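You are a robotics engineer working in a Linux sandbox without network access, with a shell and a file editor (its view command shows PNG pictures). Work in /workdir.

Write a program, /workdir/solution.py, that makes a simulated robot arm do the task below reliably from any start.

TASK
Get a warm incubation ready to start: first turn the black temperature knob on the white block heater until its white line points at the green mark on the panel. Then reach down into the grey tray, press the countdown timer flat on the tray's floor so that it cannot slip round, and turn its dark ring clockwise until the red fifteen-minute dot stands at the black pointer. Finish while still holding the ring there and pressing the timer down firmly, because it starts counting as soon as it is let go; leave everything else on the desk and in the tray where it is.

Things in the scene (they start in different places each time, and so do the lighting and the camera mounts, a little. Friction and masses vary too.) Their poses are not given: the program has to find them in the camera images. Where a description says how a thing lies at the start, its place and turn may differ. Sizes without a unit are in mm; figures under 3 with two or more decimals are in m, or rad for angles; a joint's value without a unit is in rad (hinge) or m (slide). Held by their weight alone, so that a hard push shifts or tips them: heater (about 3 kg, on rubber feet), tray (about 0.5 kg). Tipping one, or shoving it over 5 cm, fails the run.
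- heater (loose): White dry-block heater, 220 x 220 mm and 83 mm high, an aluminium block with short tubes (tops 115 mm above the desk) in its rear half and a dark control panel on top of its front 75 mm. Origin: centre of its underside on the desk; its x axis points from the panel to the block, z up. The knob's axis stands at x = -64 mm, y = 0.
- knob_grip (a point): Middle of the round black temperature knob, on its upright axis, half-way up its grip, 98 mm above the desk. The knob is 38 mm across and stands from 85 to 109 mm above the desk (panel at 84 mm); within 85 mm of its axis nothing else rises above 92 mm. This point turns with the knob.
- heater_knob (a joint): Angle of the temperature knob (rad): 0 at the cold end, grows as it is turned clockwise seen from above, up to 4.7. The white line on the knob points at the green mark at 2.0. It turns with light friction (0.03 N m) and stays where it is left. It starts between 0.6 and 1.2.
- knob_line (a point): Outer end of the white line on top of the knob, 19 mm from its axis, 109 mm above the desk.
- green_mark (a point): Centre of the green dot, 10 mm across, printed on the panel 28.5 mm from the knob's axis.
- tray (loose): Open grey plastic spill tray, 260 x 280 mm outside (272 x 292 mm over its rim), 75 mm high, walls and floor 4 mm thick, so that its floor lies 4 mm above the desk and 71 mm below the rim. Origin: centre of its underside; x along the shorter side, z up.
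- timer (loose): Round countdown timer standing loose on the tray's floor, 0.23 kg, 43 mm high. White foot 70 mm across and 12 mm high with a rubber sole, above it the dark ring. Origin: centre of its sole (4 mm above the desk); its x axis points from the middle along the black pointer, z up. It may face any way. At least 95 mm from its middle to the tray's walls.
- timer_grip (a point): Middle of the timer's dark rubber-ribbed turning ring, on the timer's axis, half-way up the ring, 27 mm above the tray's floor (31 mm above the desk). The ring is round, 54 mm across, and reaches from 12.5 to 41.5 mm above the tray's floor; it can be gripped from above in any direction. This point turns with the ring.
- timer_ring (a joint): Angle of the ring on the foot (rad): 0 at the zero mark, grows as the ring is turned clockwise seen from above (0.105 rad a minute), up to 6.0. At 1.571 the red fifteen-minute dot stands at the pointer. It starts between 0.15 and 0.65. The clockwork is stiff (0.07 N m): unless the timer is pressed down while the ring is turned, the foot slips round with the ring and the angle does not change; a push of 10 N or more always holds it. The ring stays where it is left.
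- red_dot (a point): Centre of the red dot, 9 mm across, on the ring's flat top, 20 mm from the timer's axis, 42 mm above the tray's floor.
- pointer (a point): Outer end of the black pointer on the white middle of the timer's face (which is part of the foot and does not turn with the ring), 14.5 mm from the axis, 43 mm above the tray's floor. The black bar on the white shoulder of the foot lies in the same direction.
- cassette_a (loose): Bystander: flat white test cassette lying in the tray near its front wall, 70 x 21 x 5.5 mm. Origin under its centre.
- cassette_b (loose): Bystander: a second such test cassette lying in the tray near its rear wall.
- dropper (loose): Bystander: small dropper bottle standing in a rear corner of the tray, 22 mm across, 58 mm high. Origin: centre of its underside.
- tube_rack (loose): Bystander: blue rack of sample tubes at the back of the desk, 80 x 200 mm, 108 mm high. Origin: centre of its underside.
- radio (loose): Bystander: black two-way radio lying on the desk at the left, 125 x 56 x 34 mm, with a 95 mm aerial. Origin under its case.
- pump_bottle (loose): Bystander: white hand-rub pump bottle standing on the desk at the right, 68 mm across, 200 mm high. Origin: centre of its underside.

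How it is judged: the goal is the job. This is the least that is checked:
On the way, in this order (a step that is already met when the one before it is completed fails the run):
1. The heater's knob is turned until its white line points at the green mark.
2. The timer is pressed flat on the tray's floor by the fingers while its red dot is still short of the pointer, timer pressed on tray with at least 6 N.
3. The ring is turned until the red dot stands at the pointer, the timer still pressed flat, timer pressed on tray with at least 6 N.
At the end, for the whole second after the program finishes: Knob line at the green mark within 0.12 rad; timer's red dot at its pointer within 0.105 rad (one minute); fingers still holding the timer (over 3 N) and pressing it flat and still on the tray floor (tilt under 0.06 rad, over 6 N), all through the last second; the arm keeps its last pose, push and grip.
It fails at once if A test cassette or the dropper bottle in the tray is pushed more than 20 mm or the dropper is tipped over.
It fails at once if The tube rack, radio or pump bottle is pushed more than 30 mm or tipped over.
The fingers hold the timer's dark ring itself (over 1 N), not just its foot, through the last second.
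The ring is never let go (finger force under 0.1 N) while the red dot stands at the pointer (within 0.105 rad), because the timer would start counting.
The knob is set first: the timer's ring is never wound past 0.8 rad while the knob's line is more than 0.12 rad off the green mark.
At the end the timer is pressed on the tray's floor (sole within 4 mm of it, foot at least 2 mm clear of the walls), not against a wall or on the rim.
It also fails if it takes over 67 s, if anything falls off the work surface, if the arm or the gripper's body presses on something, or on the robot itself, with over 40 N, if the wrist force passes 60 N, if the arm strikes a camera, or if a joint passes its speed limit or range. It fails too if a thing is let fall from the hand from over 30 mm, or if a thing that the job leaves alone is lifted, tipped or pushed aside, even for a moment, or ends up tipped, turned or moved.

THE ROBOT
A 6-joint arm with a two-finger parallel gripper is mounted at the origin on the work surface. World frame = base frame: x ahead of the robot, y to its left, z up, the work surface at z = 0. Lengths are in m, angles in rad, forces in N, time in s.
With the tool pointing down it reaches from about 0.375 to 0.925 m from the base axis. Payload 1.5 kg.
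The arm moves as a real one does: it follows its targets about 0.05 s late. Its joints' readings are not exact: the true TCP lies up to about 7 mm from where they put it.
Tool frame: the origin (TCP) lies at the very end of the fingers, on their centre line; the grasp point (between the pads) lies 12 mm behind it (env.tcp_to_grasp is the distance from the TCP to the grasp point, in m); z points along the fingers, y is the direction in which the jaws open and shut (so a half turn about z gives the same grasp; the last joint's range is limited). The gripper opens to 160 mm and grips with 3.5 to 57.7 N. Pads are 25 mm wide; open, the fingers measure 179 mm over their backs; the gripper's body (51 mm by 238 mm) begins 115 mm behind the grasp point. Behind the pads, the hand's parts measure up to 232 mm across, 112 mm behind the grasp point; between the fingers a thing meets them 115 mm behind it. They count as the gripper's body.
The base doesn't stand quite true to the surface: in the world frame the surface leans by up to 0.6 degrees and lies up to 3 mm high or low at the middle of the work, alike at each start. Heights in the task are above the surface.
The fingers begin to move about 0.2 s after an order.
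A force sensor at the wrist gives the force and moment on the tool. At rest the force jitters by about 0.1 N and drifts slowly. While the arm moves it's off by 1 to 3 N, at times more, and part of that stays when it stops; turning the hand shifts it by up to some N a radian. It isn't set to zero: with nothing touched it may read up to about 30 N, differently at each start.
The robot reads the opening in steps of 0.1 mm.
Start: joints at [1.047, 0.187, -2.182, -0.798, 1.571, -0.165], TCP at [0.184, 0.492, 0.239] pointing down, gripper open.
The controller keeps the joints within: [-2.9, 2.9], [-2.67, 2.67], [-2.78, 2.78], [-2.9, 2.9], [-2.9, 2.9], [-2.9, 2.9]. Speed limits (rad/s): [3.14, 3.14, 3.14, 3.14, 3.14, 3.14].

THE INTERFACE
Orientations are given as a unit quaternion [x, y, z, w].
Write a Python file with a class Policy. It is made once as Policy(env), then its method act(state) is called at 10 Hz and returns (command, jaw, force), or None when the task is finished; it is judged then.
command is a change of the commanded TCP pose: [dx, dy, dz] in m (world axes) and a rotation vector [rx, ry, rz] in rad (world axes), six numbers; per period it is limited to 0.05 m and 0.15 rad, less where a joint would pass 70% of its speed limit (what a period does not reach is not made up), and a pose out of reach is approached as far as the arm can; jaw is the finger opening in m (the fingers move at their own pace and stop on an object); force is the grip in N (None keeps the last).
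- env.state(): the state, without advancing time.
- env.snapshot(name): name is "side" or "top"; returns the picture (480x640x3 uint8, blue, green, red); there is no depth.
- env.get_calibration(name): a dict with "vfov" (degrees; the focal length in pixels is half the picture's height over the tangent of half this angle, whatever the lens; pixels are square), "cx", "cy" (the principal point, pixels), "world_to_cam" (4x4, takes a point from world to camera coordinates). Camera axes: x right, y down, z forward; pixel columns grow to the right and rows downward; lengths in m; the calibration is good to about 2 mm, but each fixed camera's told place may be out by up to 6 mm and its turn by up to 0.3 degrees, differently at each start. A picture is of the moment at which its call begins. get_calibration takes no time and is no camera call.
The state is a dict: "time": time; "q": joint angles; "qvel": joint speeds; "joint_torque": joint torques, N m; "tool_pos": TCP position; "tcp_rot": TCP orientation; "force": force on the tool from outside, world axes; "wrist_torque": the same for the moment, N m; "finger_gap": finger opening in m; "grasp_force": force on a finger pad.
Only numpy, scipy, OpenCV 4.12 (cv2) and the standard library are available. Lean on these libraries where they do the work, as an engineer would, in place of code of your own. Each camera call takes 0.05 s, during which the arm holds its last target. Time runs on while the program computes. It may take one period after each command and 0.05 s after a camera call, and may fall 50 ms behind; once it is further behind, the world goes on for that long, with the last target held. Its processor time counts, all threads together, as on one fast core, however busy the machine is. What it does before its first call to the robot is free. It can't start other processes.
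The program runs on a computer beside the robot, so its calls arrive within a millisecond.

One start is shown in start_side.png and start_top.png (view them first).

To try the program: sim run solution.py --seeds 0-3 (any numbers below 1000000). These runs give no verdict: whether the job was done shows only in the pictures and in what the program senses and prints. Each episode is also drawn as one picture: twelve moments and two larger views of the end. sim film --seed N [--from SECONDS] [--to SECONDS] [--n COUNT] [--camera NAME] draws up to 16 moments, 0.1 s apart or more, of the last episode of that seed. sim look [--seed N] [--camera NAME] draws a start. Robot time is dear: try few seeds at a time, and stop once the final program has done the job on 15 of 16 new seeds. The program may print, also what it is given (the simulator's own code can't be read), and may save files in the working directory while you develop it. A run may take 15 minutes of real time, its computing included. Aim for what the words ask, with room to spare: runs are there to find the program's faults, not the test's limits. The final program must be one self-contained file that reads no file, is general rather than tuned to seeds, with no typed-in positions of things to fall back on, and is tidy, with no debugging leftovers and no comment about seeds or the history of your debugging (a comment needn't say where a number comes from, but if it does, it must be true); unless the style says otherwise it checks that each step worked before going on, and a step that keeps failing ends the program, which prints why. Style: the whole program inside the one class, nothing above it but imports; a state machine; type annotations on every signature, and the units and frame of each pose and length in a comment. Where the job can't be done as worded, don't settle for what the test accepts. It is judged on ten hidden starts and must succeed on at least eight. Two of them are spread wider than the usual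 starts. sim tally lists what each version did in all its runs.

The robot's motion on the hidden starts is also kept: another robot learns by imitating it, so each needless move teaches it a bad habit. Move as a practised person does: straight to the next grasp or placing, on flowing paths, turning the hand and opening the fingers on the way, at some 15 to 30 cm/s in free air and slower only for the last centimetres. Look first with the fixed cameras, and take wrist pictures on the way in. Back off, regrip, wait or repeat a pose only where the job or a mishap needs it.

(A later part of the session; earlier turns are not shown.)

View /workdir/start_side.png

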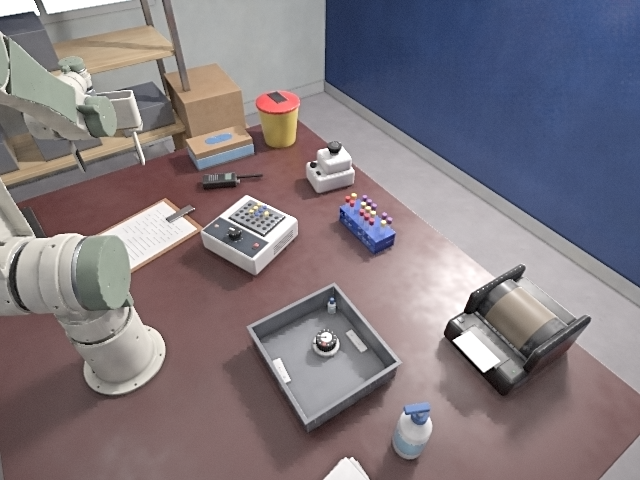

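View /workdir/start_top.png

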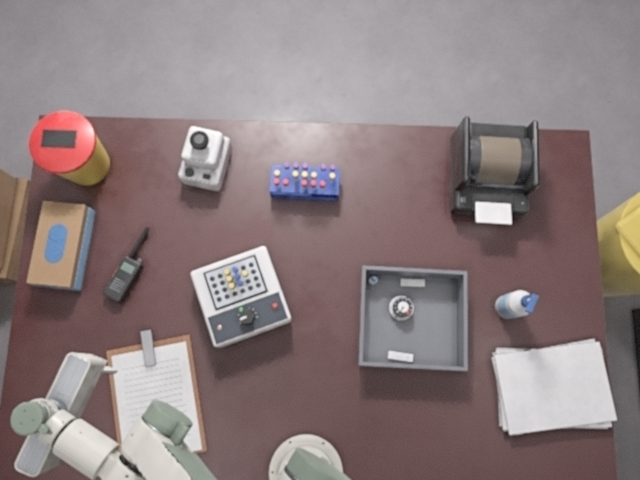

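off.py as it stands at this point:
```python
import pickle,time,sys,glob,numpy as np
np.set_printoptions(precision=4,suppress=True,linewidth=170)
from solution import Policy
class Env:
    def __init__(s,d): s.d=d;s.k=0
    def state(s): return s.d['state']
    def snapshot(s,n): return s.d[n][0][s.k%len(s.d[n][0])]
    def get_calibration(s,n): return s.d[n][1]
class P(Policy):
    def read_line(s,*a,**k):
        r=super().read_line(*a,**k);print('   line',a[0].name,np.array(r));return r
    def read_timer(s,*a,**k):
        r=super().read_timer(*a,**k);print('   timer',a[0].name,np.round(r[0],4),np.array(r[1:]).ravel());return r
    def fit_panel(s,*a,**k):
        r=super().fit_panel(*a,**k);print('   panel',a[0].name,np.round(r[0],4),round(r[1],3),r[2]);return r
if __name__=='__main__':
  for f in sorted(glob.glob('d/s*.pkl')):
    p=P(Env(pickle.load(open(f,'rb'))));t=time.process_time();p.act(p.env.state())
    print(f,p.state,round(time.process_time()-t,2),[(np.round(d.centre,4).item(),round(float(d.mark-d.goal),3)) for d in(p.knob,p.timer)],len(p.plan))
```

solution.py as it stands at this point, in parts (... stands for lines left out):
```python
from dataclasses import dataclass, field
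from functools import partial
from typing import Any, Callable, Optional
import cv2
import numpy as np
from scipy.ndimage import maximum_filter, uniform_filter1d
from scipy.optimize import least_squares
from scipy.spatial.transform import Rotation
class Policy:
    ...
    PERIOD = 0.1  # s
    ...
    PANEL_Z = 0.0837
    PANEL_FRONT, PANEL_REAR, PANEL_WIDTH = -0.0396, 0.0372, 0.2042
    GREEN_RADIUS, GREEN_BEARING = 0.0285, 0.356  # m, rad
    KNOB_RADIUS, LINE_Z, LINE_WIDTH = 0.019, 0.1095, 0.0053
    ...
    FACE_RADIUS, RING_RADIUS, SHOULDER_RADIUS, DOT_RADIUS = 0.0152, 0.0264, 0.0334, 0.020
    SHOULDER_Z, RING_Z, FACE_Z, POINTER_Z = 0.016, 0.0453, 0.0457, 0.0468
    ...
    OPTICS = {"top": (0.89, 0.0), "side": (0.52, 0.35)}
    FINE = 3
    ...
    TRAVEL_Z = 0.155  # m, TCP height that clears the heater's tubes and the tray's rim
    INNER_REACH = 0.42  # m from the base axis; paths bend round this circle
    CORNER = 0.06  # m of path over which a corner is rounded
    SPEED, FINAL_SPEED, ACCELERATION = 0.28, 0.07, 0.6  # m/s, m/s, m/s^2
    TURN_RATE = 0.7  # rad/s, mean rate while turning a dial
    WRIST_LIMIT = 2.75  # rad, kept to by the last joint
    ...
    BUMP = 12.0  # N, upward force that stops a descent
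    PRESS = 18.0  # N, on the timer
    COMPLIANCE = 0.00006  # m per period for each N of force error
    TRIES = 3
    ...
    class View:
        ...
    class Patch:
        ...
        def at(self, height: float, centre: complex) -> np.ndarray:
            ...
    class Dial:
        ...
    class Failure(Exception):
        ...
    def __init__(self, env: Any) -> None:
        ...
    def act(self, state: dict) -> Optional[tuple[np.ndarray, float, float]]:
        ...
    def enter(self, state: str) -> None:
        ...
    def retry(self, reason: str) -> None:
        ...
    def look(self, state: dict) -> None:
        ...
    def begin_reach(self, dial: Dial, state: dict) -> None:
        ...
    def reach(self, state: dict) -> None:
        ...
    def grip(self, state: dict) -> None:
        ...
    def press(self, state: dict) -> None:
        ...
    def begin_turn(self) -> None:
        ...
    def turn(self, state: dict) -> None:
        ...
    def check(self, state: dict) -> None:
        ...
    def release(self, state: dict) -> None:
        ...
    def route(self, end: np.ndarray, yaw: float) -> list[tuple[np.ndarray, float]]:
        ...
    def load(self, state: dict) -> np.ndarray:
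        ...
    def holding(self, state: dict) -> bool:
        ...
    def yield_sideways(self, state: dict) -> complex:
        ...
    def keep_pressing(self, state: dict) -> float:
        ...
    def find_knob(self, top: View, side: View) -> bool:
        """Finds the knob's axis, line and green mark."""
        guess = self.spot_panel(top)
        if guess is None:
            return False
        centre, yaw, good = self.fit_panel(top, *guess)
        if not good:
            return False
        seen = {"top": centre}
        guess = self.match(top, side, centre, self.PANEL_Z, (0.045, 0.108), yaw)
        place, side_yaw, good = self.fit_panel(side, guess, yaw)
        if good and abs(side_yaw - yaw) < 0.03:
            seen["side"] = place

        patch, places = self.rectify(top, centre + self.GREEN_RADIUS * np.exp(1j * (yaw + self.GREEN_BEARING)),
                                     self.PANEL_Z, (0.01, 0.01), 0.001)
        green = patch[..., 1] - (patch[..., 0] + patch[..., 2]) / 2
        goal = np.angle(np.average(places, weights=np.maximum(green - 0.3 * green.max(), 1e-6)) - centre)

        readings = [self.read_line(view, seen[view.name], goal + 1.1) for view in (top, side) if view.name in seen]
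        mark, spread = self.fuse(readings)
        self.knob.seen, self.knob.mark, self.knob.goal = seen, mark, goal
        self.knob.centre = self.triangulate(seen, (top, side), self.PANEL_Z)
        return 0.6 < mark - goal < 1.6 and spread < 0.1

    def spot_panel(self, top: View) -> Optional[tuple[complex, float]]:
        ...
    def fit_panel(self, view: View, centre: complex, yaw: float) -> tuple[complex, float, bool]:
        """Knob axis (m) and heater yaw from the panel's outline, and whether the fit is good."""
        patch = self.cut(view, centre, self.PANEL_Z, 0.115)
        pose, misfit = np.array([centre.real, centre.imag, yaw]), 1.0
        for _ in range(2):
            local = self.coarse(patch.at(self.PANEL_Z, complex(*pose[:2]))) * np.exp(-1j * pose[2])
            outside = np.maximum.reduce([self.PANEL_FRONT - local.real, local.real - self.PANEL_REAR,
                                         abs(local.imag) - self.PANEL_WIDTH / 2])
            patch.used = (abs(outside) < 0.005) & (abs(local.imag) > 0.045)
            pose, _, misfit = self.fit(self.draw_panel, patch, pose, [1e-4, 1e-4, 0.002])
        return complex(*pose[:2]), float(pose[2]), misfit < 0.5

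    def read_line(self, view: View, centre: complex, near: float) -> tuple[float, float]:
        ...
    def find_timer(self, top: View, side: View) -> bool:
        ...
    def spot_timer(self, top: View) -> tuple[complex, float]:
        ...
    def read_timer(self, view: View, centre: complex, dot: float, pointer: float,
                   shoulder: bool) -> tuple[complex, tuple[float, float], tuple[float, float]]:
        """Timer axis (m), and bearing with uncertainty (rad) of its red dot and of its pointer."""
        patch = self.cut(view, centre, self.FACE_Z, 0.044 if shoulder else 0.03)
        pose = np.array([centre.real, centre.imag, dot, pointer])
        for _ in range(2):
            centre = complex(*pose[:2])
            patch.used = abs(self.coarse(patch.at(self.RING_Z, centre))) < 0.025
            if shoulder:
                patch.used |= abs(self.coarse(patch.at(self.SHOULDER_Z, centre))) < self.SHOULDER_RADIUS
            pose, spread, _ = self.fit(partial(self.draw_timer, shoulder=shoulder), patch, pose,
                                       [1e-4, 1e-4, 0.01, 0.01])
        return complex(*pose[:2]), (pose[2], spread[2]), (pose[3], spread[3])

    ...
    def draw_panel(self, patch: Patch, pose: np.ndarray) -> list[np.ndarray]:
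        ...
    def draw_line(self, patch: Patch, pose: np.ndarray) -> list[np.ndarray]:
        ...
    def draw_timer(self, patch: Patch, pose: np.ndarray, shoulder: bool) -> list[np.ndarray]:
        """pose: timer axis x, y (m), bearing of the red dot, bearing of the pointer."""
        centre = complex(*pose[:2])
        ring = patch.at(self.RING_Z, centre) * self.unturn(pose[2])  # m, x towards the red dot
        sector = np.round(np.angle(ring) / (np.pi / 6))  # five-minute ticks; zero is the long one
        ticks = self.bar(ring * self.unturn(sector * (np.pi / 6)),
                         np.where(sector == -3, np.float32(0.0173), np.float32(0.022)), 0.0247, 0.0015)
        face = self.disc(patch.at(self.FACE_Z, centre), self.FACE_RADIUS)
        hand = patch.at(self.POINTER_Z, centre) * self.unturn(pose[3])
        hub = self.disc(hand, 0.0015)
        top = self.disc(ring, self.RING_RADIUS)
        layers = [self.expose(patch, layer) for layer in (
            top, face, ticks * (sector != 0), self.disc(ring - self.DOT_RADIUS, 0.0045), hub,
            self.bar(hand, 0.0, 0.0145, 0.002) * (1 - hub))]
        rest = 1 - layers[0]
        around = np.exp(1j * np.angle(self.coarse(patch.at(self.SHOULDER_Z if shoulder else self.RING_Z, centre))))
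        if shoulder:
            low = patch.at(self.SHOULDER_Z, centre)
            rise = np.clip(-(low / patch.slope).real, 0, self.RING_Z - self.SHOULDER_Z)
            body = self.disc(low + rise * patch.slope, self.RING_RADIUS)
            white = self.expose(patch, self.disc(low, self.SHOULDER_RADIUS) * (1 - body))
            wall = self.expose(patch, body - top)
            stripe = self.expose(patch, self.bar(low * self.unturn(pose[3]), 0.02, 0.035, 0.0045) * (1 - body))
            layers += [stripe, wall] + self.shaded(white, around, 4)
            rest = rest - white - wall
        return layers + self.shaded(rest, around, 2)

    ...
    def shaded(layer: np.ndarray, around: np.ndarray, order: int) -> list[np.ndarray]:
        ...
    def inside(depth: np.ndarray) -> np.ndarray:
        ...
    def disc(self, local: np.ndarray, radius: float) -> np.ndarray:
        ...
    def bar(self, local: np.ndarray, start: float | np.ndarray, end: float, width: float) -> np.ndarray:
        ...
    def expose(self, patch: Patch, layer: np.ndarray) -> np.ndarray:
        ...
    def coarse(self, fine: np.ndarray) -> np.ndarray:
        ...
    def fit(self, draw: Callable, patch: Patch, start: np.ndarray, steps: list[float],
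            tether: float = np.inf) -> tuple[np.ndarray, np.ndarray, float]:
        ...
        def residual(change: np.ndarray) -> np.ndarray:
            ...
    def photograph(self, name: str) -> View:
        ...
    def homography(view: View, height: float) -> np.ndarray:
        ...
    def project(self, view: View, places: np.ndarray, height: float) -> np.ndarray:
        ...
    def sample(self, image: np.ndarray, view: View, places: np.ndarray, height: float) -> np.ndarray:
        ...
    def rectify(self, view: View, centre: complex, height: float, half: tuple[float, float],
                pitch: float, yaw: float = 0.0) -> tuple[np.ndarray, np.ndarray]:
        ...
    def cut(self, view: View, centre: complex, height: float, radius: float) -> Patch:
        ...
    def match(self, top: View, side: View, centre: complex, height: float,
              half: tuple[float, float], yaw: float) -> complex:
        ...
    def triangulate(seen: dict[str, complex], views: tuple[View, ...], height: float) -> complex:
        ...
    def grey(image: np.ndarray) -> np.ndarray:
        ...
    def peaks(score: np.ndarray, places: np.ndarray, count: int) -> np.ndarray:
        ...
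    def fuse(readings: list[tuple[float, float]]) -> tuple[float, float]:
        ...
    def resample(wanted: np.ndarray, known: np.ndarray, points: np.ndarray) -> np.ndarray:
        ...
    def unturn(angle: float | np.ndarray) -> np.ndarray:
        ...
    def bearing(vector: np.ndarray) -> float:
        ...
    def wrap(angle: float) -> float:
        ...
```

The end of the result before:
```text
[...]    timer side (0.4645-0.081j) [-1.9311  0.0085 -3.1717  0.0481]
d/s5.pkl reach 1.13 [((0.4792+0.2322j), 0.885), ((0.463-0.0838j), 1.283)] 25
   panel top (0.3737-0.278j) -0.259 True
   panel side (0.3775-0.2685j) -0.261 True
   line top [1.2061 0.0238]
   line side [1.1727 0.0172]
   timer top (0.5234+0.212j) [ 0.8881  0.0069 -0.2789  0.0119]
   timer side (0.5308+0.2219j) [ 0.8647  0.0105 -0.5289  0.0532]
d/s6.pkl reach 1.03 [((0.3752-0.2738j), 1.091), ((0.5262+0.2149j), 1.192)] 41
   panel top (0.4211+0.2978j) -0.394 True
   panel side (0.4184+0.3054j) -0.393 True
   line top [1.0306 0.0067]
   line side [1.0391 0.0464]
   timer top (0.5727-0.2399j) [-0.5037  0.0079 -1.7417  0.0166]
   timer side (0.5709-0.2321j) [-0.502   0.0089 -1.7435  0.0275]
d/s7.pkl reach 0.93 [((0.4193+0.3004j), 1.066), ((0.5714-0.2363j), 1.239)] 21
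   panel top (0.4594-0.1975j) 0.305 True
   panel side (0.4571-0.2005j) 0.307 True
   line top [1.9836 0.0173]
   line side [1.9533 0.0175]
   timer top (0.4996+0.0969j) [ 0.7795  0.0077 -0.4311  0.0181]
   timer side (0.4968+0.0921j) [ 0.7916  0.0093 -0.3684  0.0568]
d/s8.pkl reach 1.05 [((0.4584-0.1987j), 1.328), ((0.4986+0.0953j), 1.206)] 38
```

```bash
cd /workdir; python3 - <<'E'
s=open('solution.py').read()
s=s.replace('''        for _ in range(2):
            centre = complex(*pose[:2])
            patch.used = abs(self.coarse(patch.at(self.RING_Z, centre))) < 0.025
            if shoulder:
''','''        for with_shoulder in (False, shoulder):
            centre = complex(*pose[:2])
            patch.used = abs(self.coarse(patch.at(self.RING_Z, centre))) < 0.025
            if with_shoulder:
''').replace("partial(self.draw_timer, shoulder=shoulder)","partial(self.draw_timer, shoulder=with_shoulder)")
s=s.replace('''            layers += [stripe, wall] + self.shaded(white, around, 4)''','''            layers += [wall] + self.shaded(white - 0.8 * stripe, around, 4)''').replace("0.02, 0.035, 0.0045)","0.02, 0.034, 0.0045)")
s=s.replace('''        place, side_yaw, good = self.fit_panel(side, guess, yaw)
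        if good and abs''','''        place, side_yaw, _ = self.fit_panel(side, guess, yaw)
        if abs''')
open('solution.py','w').write(s)
E
python3 off.py | grep -v -E "panel|line"
cat > wrap.txt <<'E'

import pickle as _pk, time as _t
_Base=Policy
class Policy(_Base):
    def __init__(s,env):
        super().__init__(env); s.log=[]; s.shots=[]; s.id=_t.time_ns()%10**9
    def photograph(s,n):
        v=super().photograph(n); s.shots.append((s.state,s.dial.name,v.name,v.image.astype(np.uint8),v.projection,v.eye,dict(vars(s.dial)),s.yaw)); return v
    def act(s,st):
        was=s.state
        r=super().act(st)
        s.log.append(dict(st,state=was,dial=s.dial.name,cmd=s.position.copy(),yaw=s.yaw,tare=s.tare.copy(),ecc=s.eccentricity,centre=s.dial.centre,seen=s.dial.seen))
        if r is None:
            print('log',s.id); _pk.dump((s.log,s.shots),open('/workdir/d/r_%d.pkl'%s.id,'wb'))
        return r
E
cat > go.sh <<'E'
cat solution.py wrap.txt > dev.py; sim run dev.py --seeds $1 > out.txt; cat out.txt
awk '/^seed/{s=$2; sub(":","",s)} /^ *log /{system("mv d/r_"$2".pkl d/run"s".pkl")}' out.txt
E
cat > show.py <<'E'
import pickle,sys,numpy as np
from scipy.spatial.transform import Rotation as R
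np.set_printoptions(precision=1,suppress=True,linewidth=200,sign=' ',floatmode='fixed')
log,_=pickle.load(open(f'd/run{sys.argv[1]}.pkl','rb'))
for i,l in enumerate(log):
    if l['state']=='reach' and i%4 and log[min(i+6,len(log)-1)]['state']=='reach': continue
    r=R.from_quat(l['tcp_rot']).as_matrix(); c=np.array([l['centre'].real,l['centre'].imag,0])
    print(f"{l['time']:5.1f} {l['state']:7}",(l['cmd']-c)*1e3,(l['tool_pos']-c)*1e3,f"yaw {l['yaw']:.3f} {np.arctan2(r[1,0],r[0,0]):.3f}",'tilt',r[:2,2]*1e3,'F',l['force']-l['tare'],f"Tz {l['wrist_torque'][2]:.2f} gap {l['finger_gap']*1e3:.1f} g {l['grasp_force']:.1f} e {l['ecc']*1e3:.1f}")
E
bash go.sh 1; python3 show.py 1
```

```text
   timer top (0.5267+0.222j) [-0.0089  0.005  -0.9117  0.0173]
   timer side (0.5183+0.2214j) [ 0.0042  0.0092 -0.9723  0.0964]
d/s0.pkl reach 0.9 [((0.5609-0.2691j), 1.159), ((0.5228+0.2223j), 0.913)] 41
   timer top (0.5999-0.3128j) [1.8276 0.0057 0.6368 0.0131]
   timer side (0.6042-0.3271j) [1.8328 0.0062 0.6167 0.0211]
d/s1.pkl reach 0.83 [((0.4943+0.2936j), 0.98), ((0.6027-0.3198j), 1.201)] 24
   timer top (0.5047+0.1487j) [-2.2664  0.0098 -3.4214  0.0105]
   timer side (0.5038+0.1572j) [-2.2812  0.0297 -3.319   0.1158]
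d/s2.pkl reach 0.86 [((0.524-0.2336j), 0.862), ((0.5038+0.1519j), 1.147)] 39
   timer top (0.4954-0.2988j) [1.7691 0.0063 0.5713 0.0095]
   timer side (0.4968-0.2926j) [1.7792 0.0078 0.5731 0.0248]
d/s3.pkl reach 0.73 [((0.4502+0.188j), 1.029), ((0.4957-0.296j), 1.202)] 25
   timer top (0.5937+0.0938j) [1.5168 0.0058 0.3235 0.021 ]
   timer side (0.5944+0.0965j) [1.4939 0.0094 0.2908 0.0307]
d/s4.pkl reach 0.79 [((0.4689-0.2691j), 1.112), ((0.5939+0.0948j), 1.195)] 40
   timer top (0.4622-0.0856j) [-1.943   0.0063 -3.2267  0.0094]
   timer side (0.4645-0.0809j) [-1.9315  0.0088 -3.1815  0.0577]
d/s5.pkl reach 0.76 [((0.4792+0.2322j), 0.885), ((0.463-0.0838j), 1.284)] 25
   timer top (0.5234+0.2121j) [ 0.8923  0.0066 -0.5198  0.0194]
   timer side (0.5308+0.2218j) [ 0.8649  0.0108 -0.5542  0.0432]
d/s6.pkl reach 0.93 [((0.3752-0.2738j), 1.091), ((0.5263+0.215j), 1.408)] 41
   timer top (0.5728-0.24j) [-0.5077  0.0077 -1.7444  0.0224]
   timer side (0.5709-0.2321j) [-0.5023  0.0089 -1.7458  0.0288]
d/s7.pkl reach 0.93 [((0.4193+0.3004j), 1.066), ((0.5714-0.2363j), 1.24)] 21
   timer top (0.4996+0.0969j) [ 0.7783  0.0077 -0.4297  0.0156]
   timer side (0.4968+0.0922j) [ 0.7919  0.0091 -0.4408  0.0326]
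d/s8.pkl reach 0.89 [((0.4584-0.1987j), 1.328), ((0.4985+0.0953j), 1.218)] 38
seed 1: ran (16.02 s, 0.23 s of it while the program computed)
  peaks (forces smoothed over 0.04 s; joint_speed as a share of its limit): {'wrist_N': 42.85, 'joint_speed': 0.4}
  printed:
    Knob set; timer wound to fifteen minutes and held down.
    log 970148844
seed 1 drawn, picture: /workdir/pics/film_21_1.png
1 run
  0.0 look    [-310.8  196.5  237.3] [-310.8  196.5  237.3] yaw 1.212 1.212 tilt [-3.0 -5.1] F [ 0.0  0.0  0.0] Tz -0.06 gap 160.0 g 0.0 e 0.0
  0.7 reach   [-273.3  172.8  227.3] [-295.3  188.8  235.4] yaw 1.306 1.255 tilt [ 3.1  6.2] F [ 0.0  0.0  0.0] Tz -0.05 gap 147.4 g 0.0 e 0.0
  1.1 reach   [-185.5  117.3  204.1] [-217.6  139.7  214.9] yaw 1.553 1.451 tilt [ 2.5  5.5] F [ 0.0  0.0  0.0] Tz -0.05 gap 75.8 g 0.0 e 0.0
  1.5 reach   [-96.2  60.9 180.5] [-128.8   82.6  190.3] yaw 1.856 1.745 tilt [-1.1  4.3] F [ 0.0  0.0  0.0] Tz -0.03 gap 74.0 g 0.0 e 0.0
  1.9 reach   [-15.1   9.5 157.4] [-40.8  26.9 166.6] yaw 2.098 2.021 tilt [-3.5  3.7] F [ 0.0  0.0  0.0] Tz -0.01 gap 74.0 g 0.0 e 0.0
  2.2 reach   [  0.0  -0.0 119.9] [   1.3    1.3  139.3] yaw 2.181 2.148 tilt [-0.5  4.5] F [ 0.0  0.0  0.0] Tz 0.01 gap 74.0 g 0.0 e 0.0
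  2.3 reach   [  0.0  -0.0 113.1] [   1.5    0.1  124.5] yaw 2.186 2.171 tilt [-5.6  2.9] F [-2.1 -0.0 -0.8] Tz 0.01 gap 74.0 g 0.0 e 0.0
  2.4 reach   [  0.0  -0.0 106.4] [   0.9    0.5  115.8] yaw 2.186 2.182 tilt [-6.1  3.6] F [-2.9  0.7 -0.5] Tz 0.01 gap 74.0 g 0.0 e 0.0
  2.5 reach   [ 0.0 -0.0 99.8] [   2.1    1.1  111.2] yaw 2.186 2.185 tilt [-1.3  5.6] F [-2.7  1.5  1.2] Tz 0.01 gap 74.0 g 0.0 e 0.0
  2.6 reach   [ 0.0 -0.0 95.5] [   2.1    1.2  104.9] yaw 2.186 2.185 tilt [-0.7  5.7] F [-2.3  1.1  0.8] Tz 0.01 gap 74.0 g 0.0 e 0.0
  2.7 reach   [ 0.0 -0.0 94.0] [  0.9   1.0  98.2] yaw 2.186 2.185 tilt [-3.7  4.7] F [-2.7  0.2 -0.3] Tz 0.01 gap 74.0 g 0.0 e 0.0
  2.8 grip    [ 0.0 -0.0 94.0] [  0.6   1.0  95.0] yaw 2.186 2.185 tilt [-4.2  4.6] F [ 0.0  0.0  0.0] Tz 0.01 gap 74.0 g 0.0 e 0.0
  2.9 grip    [ 0.0 -0.0 94.0] [  1.0   1.4  95.2] yaw 2.186 2.186 tilt [-2.4  5.4] F [ 0.0  0.0  0.0] Tz 0.00 gap 74.0 g 0.0 e 0.0
  3.0 grip    [ 0.0 -0.0 94.0] [  1.0   1.4  95.1] yaw 2.186 2.186 tilt [-2.6  5.3] F [ 0.0  0.0  0.0] Tz 0.01 gap 74.0 g 0.0 e 0.0
  3.1 grip    [-0.0  0.0 94.0] [  1.1   1.5  95.3] yaw 2.186 2.186 tilt [-2.2  5.5] F [-0.0  0.3  0.3] Tz 0.01 gap 61.5 g 0.0 e 0.0
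  3.2 grip    [-1.8 -1.1 94.0] [-1.4 -2.5 94.3] yaw 2.186 2.185 tilt [-4.6 -6.3] F [-30.8 -18.3  37.1] Tz -0.17 gap 42.3 g 17.3 e 0.0
  3.3 grip    [-1.8 -1.3 94.0] [-0.7 -2.0 94.8] yaw 2.186 2.185 tilt [-2.8 -2.8] F [ 1.4 -3.6 -2.0] Tz -0.03 gap 37.3 g 25.0 e 0.0
  3.4 grip    [-1.6 -1.5 94.0] [-0.8 -2.0 94.8] yaw 2.186 2.186 tilt [-1.4 -2.4] F [ 3.3 -3.2 -2.2] Tz -0.02 gap 37.3 g 25.0 e 0.0
  3.5 grip    [-1.4 -1.7 94.0] [-0.8 -2.0 94.8] yaw 2.186 2.186 tilt [-1.5 -1.9] F [ 3.4 -3.9 -2.6] Tz -0.04 gap 37.3 g 25.0 e 0.0
  3.6 grip    [-1.2 -1.9 94.0] [-0.8 -2.0 94.8] yaw 2.186 2.186 tilt [-1.8 -1.4] F [ 3.1 -3.6 -2.4] Tz -0.03 gap 37.3 g 25.0 e 0.0
  3.7 grip    [-1.0 -2.2 94.0] [-0.8 -2.0 94.8] yaw 2.186 2.186 tilt [-2.3 -0.4] F [ 2.7 -4.0 -1.8] Tz -0.03 gap 37.3 g 25.0 e 0.0
  3.8 grip    [-0.9 -2.4 94.0] [-0.8 -2.0 94.8] yaw 2.186 2.186 tilt [-2.7  0.6] F [ 2.1 -4.2 -1.2] Tz -0.04 gap 37.3 g 25.0 e 0.0
  3.9 grip    [-0.8 -2.7 94.0] [-0.7 -1.9 94.8] yaw 2.186 2.186 tilt [-3.3  1.8] F [ 0.9 -4.7 -0.2] Tz -0.03 gap 37.3 g 25.0 e 0.0
  4.0 grip    [-0.8 -3.0 94.0] [-0.7 -1.9 94.8] yaw 2.186 2.186 tilt [-3.6  2.7] F [ 0.1 -4.7  0.2] Tz -0.02 gap 37.3 g 25.0 e 0.0
  4.1 grip    [-0.9 -3.3 94.0] [-0.7 -1.9 94.8] yaw 2.186 2.186 tilt [-4.0  3.5] F [-0.6 -4.6  0.5] Tz -0.03 gap 37.3 g 25.0 e 0.0
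  4.2 grip    [-0.9 -3.5 94.0] [-0.7 -1.9 94.7] yaw 2.186 2.186 tilt [-4.2  4.2] F [-1.2 -4.6  0.8] Tz -0.04 gap 37.3 g 25.0 e 0.0
  4.3 grip    [-1.0 -3.8 94.0] [-0.7 -1.9 94.8] yaw 2.186 2.186 tilt [-4.4  4.7] F [-1.9 -4.4  1.0] Tz -0.03 gap 37.3 g 25.0 e 0.0
  4.4 grip    [-1.1 -4.1 94.0] [-0.7 -2.0 94.8] yaw 2.186 2.186 tilt [-4.4  5.4] F [-1.6 -4.1  0.8] Tz -0.03 gap 37.3 g 25.0 e 0.0
  4.5 grip    [-1.2 -4.2 94.0] [-0.7 -1.9 94.8] yaw 2.186 2.186 tilt [-4.1  6.1] F [-0.6 -3.0 -0.4] Tz -0.03 gap 37.3 g 25.0 e 0.0
  4.6 grip    [-1.1 -4.3 94.0] [-0.7 -2.0 94.8] yaw 2.186 2.186 tilt [-4.1  6.9] F [ 0.6 -1.9 -2.8] Tz -0.03 gap 37.3 g 25.0 e 0.0
  4.7 turn    [-1.1 -4.4 93.7] [-0.8 -2.0 94.8] yaw 2.167 2.186 tilt [-4.4  7.5] F [ 1.4 -0.9 -4.4] Tz -0.02 gap 37.3 g 25.0 e -0.2
  4.8 turn    [-0.9 -4.4 93.4] [-0.7 -2.0 94.9] yaw 2.130 2.177 tilt [-4.2  7.9] F [ 1.6 -0.0 -5.3] Tz 0.04 gap 37.3 g 25.0 e -0.5
  4.9 turn    [-0.8 -4.4 93.0] [-0.7 -2.0 94.9] yaw 2.076 2.148 tilt [-3.9  8.2] F [ 1.5  0.3 -6.7] Tz 0.04 gap 37.3 g 25.0 e -0.9
  5.0 turn    [-0.8 -4.4 92.8] [-0.6 -1.9 94.9] yaw 2.008 2.102 tilt [-3.2  8.5] F [-0.4 -0.9 -3.2] Tz 0.03 gap 37.3 g 25.0 e -0.7
  5.1 turn    [-0.9 -4.5 92.8] [-0.5 -1.8 94.8] yaw 1.927 2.041 tilt [-2.5  8.9] F [-1.6 -1.5 -0.3] Tz 0.03 gap 37.3 g 25.0 e -0.3
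  5.2 turn    [-0.9 -4.5 92.7] [-0.3 -1.7 94.9] yaw 1.838 1.966 tilt [-1.6  9.4] F [-0.4 -0.2 -2.1] Tz 0.02 gap 37.3 g 25.0 e -0.2
  5.3 turn    [-0.8 -4.5 92.5] [-0.2 -1.7 94.8] yaw 1.743 1.881 tilt [-0.9  9.8] F [-0.1 -0.6 -3.0] Tz 0.02 gap 37.3 g 25.0 e -0.2
  5.4 turn    [-0.8 -4.6 92.3] [-0.0 -1.6 94.8] yaw 1.646 1.789 tilt [  0.1  10.3] F [ 0.3 -1.0 -3.3] Tz 0.02 gap 37.3 g 25.0 e -0.2
  5.5 turn    [-0.7 -4.6 92.2] [ 0.2 -1.6 94.8] yaw 1.552 1.693 tilt [  1.1  10.6] F [ 0.6 -1.0 -1.4] Tz 0.00 gap 37.3 g 25.0 e -0.3
  5.6 turn    [-0.7 -4.7 92.1] [ 0.4 -1.5 94.8] yaw 1.462 1.597 tilt [  2.1  10.9] F [-0.1 -0.7 -1.7] Tz 0.00 gap 37.3 g 25.0 e -0.3
  5.7 turn    [-0.6 -4.7 92.0] [ 0.5 -1.5 94.8] yaw 1.382 1.505 tilt [  2.8  11.0] F [ 0.6 -0.7 -2.5] Tz -0.02 gap 37.3 g 25.0 e -0.4
  5.8 turn    [-0.6 -4.8 91.9] [ 0.7 -1.5 94.8] yaw 1.313 1.421 tilt [  3.7  11.2] F [ 0.3 -1.0 -1.9] Tz -0.02 gap 37.3 g 25.0 e -0.6
  5.9 turn    [-0.6 -4.8 91.8] [ 0.9 -1.5 94.8] yaw 1.260 1.347 tilt [  4.5  11.2] F [-0.2 -0.8 -1.5] Tz -0.03 gap 37.3 g 25.0 e -0.5
  6.0 turn    [-0.5 -4.9 91.7] [ 1.0 -1.6 94.8] yaw 1.223 1.286 tilt [  5.1  11.1] F [ 0.3 -1.4 -0.9] Tz -0.03 gap 37.3 g 25.0 e -0.7
  6.1 turn    [-0.5 -5.0 91.7] [ 1.1 -1.6 94.8] yaw 1.204 1.241 tilt [  5.5  11.1] F [ 0.3 -1.1 -0.9] Tz -0.04 gap 37.3 g 25.0 e -0.9
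  6.2 check   [-0.5 -5.0 91.7] [ 1.2 -1.6 94.8] yaw 1.204 1.214 tilt [  5.8  11.1] F [-0.5 -0.6  0.4] Tz -0.02 gap 37.3 g 25.0 e -0.9
  6.3 check   [-0.6 -5.1 91.9] [ 1.2 -1.6 94.8] yaw 1.204 1.205 tilt [  6.1  11.0] F [-1.7 -0.4  3.2] Tz -0.03 gap 37.3 g 25.0 e -0.9
  6.4 check   [-0.7 -5.0 92.1] [ 1.2 -1.6 94.7] yaw 1.204 1.205 tilt [  6.2  10.8] F [-1.4  0.6  4.0] Tz -0.02 gap 37.3 g 25.0 e -0.9
  6.6 release [-0.7 -5.0 92.1] [ 1.2 -1.7 94.8] yaw 1.204 1.205 tilt [  6.5  10.7] F [-1.0  2.1  4.4] Tz -0.02 gap 37.3 g 25.0 e -0.9
  6.7 release [-0.7 -5.0 92.1] [ 1.2 -1.7 94.7] yaw 1.204 1.205 tilt [  6.2  10.4] F [-0.2  3.1  4.6] Tz -0.02 gap 37.3 g 25.0 e -0.9
  6.8 release [-0.7 -5.0 92.1] [ 1.2 -1.7 94.7] yaw 1.204 1.204 tilt [  6.1  10.3] F [ 0.4  4.3  5.0] Tz -0.02 gap 37.3 g 25.0 e -0.9
  6.9 release [-108.6  612.6   92.1] [-108.4  611.4   92.1] yaw 1.204 1.203 tilt [ 1.4 -2.3] F [ 0.4 -1.3 -0.9] Tz -0.07 gap 49.8 g 0.0 e 0.0
  7.2 reach   [-108.6  612.6  118.3] [-110.6  611.4   96.7] yaw 1.218 1.206 tilt [-5.5 -1.6] F [ 0.0  0.0  0.0] Tz -0.06 gap 73.9 g 0.0 e 0.0
  7.6 reach   [-95.5 538.4 155.0] [-98.3 583.2 163.0] yaw 1.277 1.256 tilt [ 17.7   9.6] F [ 0.0  0.0  0.0] Tz -0.05 gap 85.4 g 0.0 e 0.0
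  8.0 reach   [-76.4 430.8 155.0] [-83.0 471.2 156.8] yaw 1.375 1.336 tilt [ 1.8  2.9] F [ 0.0  0.0  0.0] Tz -0.05 gap 90.0 g 0.0 e 0.0
  8.4 reach   [-57.3 323.1 155.0] [-64.3 363.6 157.4] yaw 1.497 1.450 tilt [ 2.5  3.1] F [ 0.0  0.0  0.0] Tz -0.06 gap 90.0 g 0.0 e 0.0
  8.8 reach   [-38.2 215.4 155.0] [-45.4 256.1 157.2] yaw 1.626 1.579 tilt [ 0.7  3.4] F [ 0.0  0.0  0.0] Tz -0.03 gap 90.0 g 0.0 e 0.0
  9.2 reach   [-19.1 107.7 155.0] [-26.6 148.8 156.7] yaw 1.744 1.702 tilt [-1.3  4.4] F [ 0.0  0.0  0.0] Tz -0.03 gap 90.0 g 0.0 e 0.0
  9.6 reach   [ -0.8   4.3 143.2] [ -7.9  41.7 155.9] yaw 1.832 1.803 tilt [-3.3  5.8] F [ 0.0  0.0  0.0] Tz -0.02 gap 90.0 g 0.0 e 0.0
 10.0 reach   [ 0.0 -0.0 63.1] [-2.5  0.7 86.7] yaw 1.879 1.864 tilt [-7.8  8.1] F [ 0.0  0.0  0.0] Tz -0.02 gap 90.0 g 0.0 e 0.0
 10.1 reach   [ 0.0 -0.0 52.3] [-1.6  0.6 70.1] yaw 1.883 1.873 tilt [-6.1  7.1] F [ 0.0  0.0  0.0] Tz -0.01 gap 90.0 g 0.0 e 0.0
 10.2 reach   [ 0.0 -0.0 45.4] [-2.1  0.7 56.2] yaw 1.885 1.879 tilt [-7.3  7.9] F [-1.0  0.3 -0.5] Tz -0.02 gap 90.0 g 0.0 e 0.0
 10.3 reach   [ 0.0 -0.0 38.6] [-1.2  1.1 48.1] yaw 1.885 1.882 tilt [-5.2  7.5] F [-0.6 -0.7  0.1] Tz -0.01 gap 90.0 g 0.0 e 0.0
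 10.4 reach   [ 0.0 -0.0 31.9] [  0.2   1.0  43.3] yaw 1.885 1.884 tilt [-1.5  5.5] F [-0.3 -0.2  0.8] Tz -0.02 gap 90.0 g 0.0 e 0.0
 10.5 reach   [ 0.0 -0.0 27.5] [  1.0   0.9  37.2] yaw 1.885 1.884 tilt [-0.1  4.8] F [-0.1 -0.3  0.5] Tz -0.02 gap 90.0 g 0.0 e 0.0
 10.6 reach   [ 0.0 -0.0 26.0] [  0.3   1.6  30.3] yaw 1.885 1.884 tilt [-2.3  6.5] F [-0.9  0.1 -0.8] Tz -0.02 gap 90.0 g 0.0 e 0.0
 10.7 grip    [ 0.0 -0.0 26.0] [  0.1   1.8  26.8] yaw 1.885 1.885 tilt [-2.9  7.1] F [ 0.0  0.0  0.0] Tz -0.01 gap 90.0 g 0.0 e 0.0
 10.8 grip    [ 0.0 -0.0 26.0] [  0.8   1.4  27.1] yaw 1.885 1.885 tilt [-1.1  5.9] F [ 0.0  0.0  0.0] Tz -0.01 gap 90.0 g 0.0 e 0.0
 10.9 grip    [ 0.0 -0.0 26.0] [  1.0   1.3  27.2] yaw 1.885 1.885 tilt [-0.6  5.7] F [ 0.0  0.0  0.0] Tz -0.02 gap 90.0 g 0.0 e 0.0
 11.0 grip    [ 0.0 -0.0 26.0] [  1.1   1.3  27.2] yaw 1.885 1.885 tilt [-0.5  5.6] F [ 0.3 -0.1  0.3] Tz -0.01 gap 77.5 g 0.0 e 0.0
 11.1 grip    [ 0.0 -0.0 26.0] [  1.0   1.3  27.2] yaw 1.885 1.885 tilt [-0.6  5.7] F [ 0.0 -0.0 -0.0] Tz -0.02 gap 58.1 g 0.0 e 0.0
 11.2 grip    [-0.0 -0.0 26.0] [  0.7   1.1  27.2] yaw 1.885 1.885 tilt [-1.4  4.9] F [-0.7 -0.5 -0.5] Tz -0.01 gap 52.9 g 50.0 e 0.0
 11.3 press   [-0.1 -0.1 24.9] [  0.7   1.1  27.2] yaw 1.885 1.885 tilt [-1.4  5.1] F [-0.8 -0.5 -0.7] Tz -0.01 gap 52.9 g 50.0 e 0.0
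 11.4 press   [-0.1 -0.1 23.8] [  0.8   1.1  27.2] yaw 1.885 1.885 tilt [-1.2  5.1] F [-0.8 -0.5 -0.5] Tz -0.00 gap 52.9 g 50.0 e 0.0
 11.5 press   [-0.3 -0.0 23.0] [  1.4   0.9  27.1] yaw 1.885 1.885 tilt [ 0.8  4.0] F [-2.9  1.2  5.7] Tz -0.03 gap 52.9 g 50.0 e 0.0
 11.6 press   [-0.5  0.1 22.6] [  2.1   0.5  27.0] yaw 1.885 1.885 tilt [ 3.1  2.5] F [-4.0  2.3 10.5] Tz -0.01 gap 52.9 g 50.1 e 0.0
 11.7 press   [-0.8  0.3 22.2] [  2.4   0.3  27.0] yaw 1.885 1.885 tilt [ 4.3  1.7] F [-4.2  2.4 11.4] Tz -0.02 gap 52.9 g 50.1 e 0.0
 11.8 press   [-1.0  0.4 21.8] [  2.7   0.1  27.1] yaw 1.885 1.885 tilt [ 5.2  1.1] F [-4.2  2.7 11.4] Tz 0.00 gap 52.9 g 50.1 e 0.0
 11.9 press   [-1.3  0.6 21.5] [  2.7   0.1  27.0] yaw 1.885 1.886 tilt [ 6.0  0.4] F [-4.6  2.8 12.8] Tz -0.00 gap 52.9 g 50.1 e 0.0
 12.0 press   [-1.6  0.8 21.2] [  2.8   0.0  27.1] yaw 1.885 1.885 tilt [ 6.8 -0.2] F [-4.7  2.8 13.8] Tz 0.00 gap 52.9 g 50.1 e 0.0
 12.1 press   [-1.8  0.9 21.0] [  2.7   0.0  27.0] yaw 1.885 1.885 tilt [ 7.5 -0.7] F [-4.2  2.7 13.8] Tz -0.00 gap 52.9 g 50.1 e 0.0
 12.2 press   [-2.1  1.1 20.7] [  2.7   0.0  27.0] yaw 1.885 1.885 tilt [ 8.1 -1.1] F [-4.0  2.4 14.1] Tz 0.00 gap 52.9 g 50.1 e 0.0
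 12.3 press   [-2.3  1.2 20.5] [  2.7   0.0  27.0] yaw 1.885 1.886 tilt [ 8.6 -1.5] F [-3.7  2.3 14.4] Tz -0.01 gap 52.9 g 50.1 e 0.0
 12.4 press   [-2.5  1.3 20.3] [  2.7   0.0  27.1] yaw 1.885 1.886 tilt [ 9.3 -2.0] F [-3.6  2.1 14.7] Tz -0.01 gap 52.9 g 50.1 e 0.0
 12.5 press   [-2.7  1.4 20.1] [  2.7   0.0  27.1] yaw 1.885 1.886 tilt [ 9.8 -2.4] F [-3.4  2.0 15.1] Tz -0.01 gap 52.9 g 50.1 e 0.0
 12.6 press   [-2.9  1.5 20.0] [  2.7   0.0  27.1] yaw 1.885 1.886 tilt [10.3 -2.7] F [-3.1  1.8 15.3] Tz -0.01 gap 52.9 g 50.1 e 0.0
 12.7 turn    [-3.1  1.6 19.8] [  2.7   0.0  27.1] yaw 1.868 1.886 tilt [10.7 -3.0] F [-2.7  1.7 15.4] Tz -0.01 gap 52.9 g 50.1 e 0.5
 12.8 turn    [-3.3  1.7 19.7] [  2.7   0.0  27.1] yaw 1.836 1.878 tilt [11.1 -3.4] F [-2.8  1.3 15.6] Tz 0.06 gap 52.9 g 50.1 e 1.2
 12.9 turn    [-3.5  1.8 19.5] [ 2.6 -0.0 27.1] yaw 1.789 1.853 tilt [11.5 -3.8] F [-2.5  1.4 15.6] Tz 0.08 gap 52.9 g 50.1 e 1.8
 13.0 turn    [-3.8  1.8 19.5] [ 2.5 -0.0 27.1] yaw 1.727 1.813 tilt [11.9 -4.2] F [-2.4  1.2 16.5] Tz 0.06 gap 52.9 g 50.1 e 2.3
 13.1 turn    [-4.2  1.9 19.4] [ 2.4 -0.0 27.1] yaw 1.654 1.758 tilt [12.3 -4.8] F [-2.8  1.4 16.4] Tz 0.05 gap 52.9 g 50.1 e 2.8
 13.2 turn    [-4.6  1.9 19.3] [  2.2   0.0  27.1] yaw 1.570 1.691 tilt [12.9 -5.4] F [-2.7  1.1 17.0] Tz 0.06 gap 52.9 g 50.1 e 3.3
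 13.3 turn    [-5.1  2.0 19.2] [ 2.0 -0.0 27.2] yaw 1.479 1.613 tilt [13.6 -6.1] F [-2.0  0.5 16.9] Tz 0.05 gap 52.9 g 50.1 e 3.7
 13.4 turn    [-5.6  2.1 19.2] [  1.9   0.0  27.2] yaw 1.382 1.525 tilt [14.8 -6.3] F [-2.4  0.6 17.8] Tz 0.04 gap 52.9 g 50.1 e 4.1
 13.5 turn    [-6.2  2.2 19.3] [  1.6   0.1  27.2] yaw 1.283 1.431 tilt [15.9 -6.4] F [-2.7 -0.4 18.5] Tz 0.03 gap 52.9 g 50.1 e 4.5
 13.6 turn    [-6.7  2.3 19.3] [  1.4   0.2  27.2] yaw 1.184 1.333 tilt [17.4 -6.4] F [-1.6 -0.7 18.4] Tz 0.04 gap 52.9 g 50.1 e 4.7
 13.7 turn    [-7.1  2.3 19.2] [  1.2   0.3  27.3] yaw 1.087 1.234 tilt [19.0 -6.4] F [ 0.5 -1.7 16.0] Tz 0.02 gap 52.9 g 50.1 e 4.5
 13.8 turn    [-7.3  2.4 19.0] [  1.0   0.4  27.3] yaw 0.996 1.136 tilt [20.2 -6.5] F [ 1.4 -2.0 15.5] Tz 0.01 gap 52.9 g 50.1 e 4.1
 13.9 turn    [-7.5  2.5 18.9] [  0.9   0.5  27.3] yaw 0.912 1.042 tilt [21.1 -6.7] F [ 1.4 -1.8 15.6] Tz -0.00 gap 52.9 g 50.1 e 3.7
 14.0 turn    [-7.6  2.6 18.7] [  0.8   0.6  27.3] yaw 0.839 0.955 tilt [21.7 -7.0] F [ 0.9 -1.4 15.9] Tz 0.01 gap 52.9 g 50.1 e 3.4
 14.1 turn    [-7.7  2.6 18.6] [  0.7   0.8  27.3] yaw 0.778 0.877 tilt [22.2 -7.2] F [ 1.1 -1.6 15.5] Tz -0.01 gap 52.9 g 50.1 e 3.0
 14.2 turn    [-7.7  2.6 18.5] [  0.6   0.8  27.3] yaw 0.730 0.810 tilt [22.7 -7.5] F [ 1.3 -1.4 16.2] Tz -0.00 gap 52.9 g 50.1 e 2.5
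 14.3 turn    [-7.7  2.6 18.3] [  0.6   0.9  27.3] yaw 0.698 0.757 tilt [23.0 -7.6] F [ 0.5 -1.5 15.7] Tz -0.02 gap 52.9 g 50.1 e 2.0
 14.4 turn    [-7.8  2.5 18.2] [  0.6   0.9  27.3] yaw 0.681 0.717 tilt [23.2 -7.6] F [ 0.0 -1.2 15.6] Tz -0.02 gap 52.9 g 50.1 e 1.8
 14.5 check   [-7.8  2.5 18.1] [  0.6   0.9  27.3] yaw 0.681 0.693 tilt [23.4 -7.7] F [-0.8 -0.2 16.6] Tz -0.01 gap 52.9 g 50.1 e 1.8
 14.6 check   [-7.9  2.5 18.1] [  0.6   1.0  27.2] yaw 0.681 0.685 tilt [23.5 -7.7] F [-0.9 -0.1 17.3] Tz -0.02 gap 52.9 g 50.1 e 1.8
 14.7 check   [-7.9  2.5 18.0] [  0.6   1.0  27.2] yaw 0.681 0.685 tilt [23.6 -7.7] F [-0.8 -0.2 17.4] Tz -0.01 gap 52.9 g 50.1 e 1.8
```

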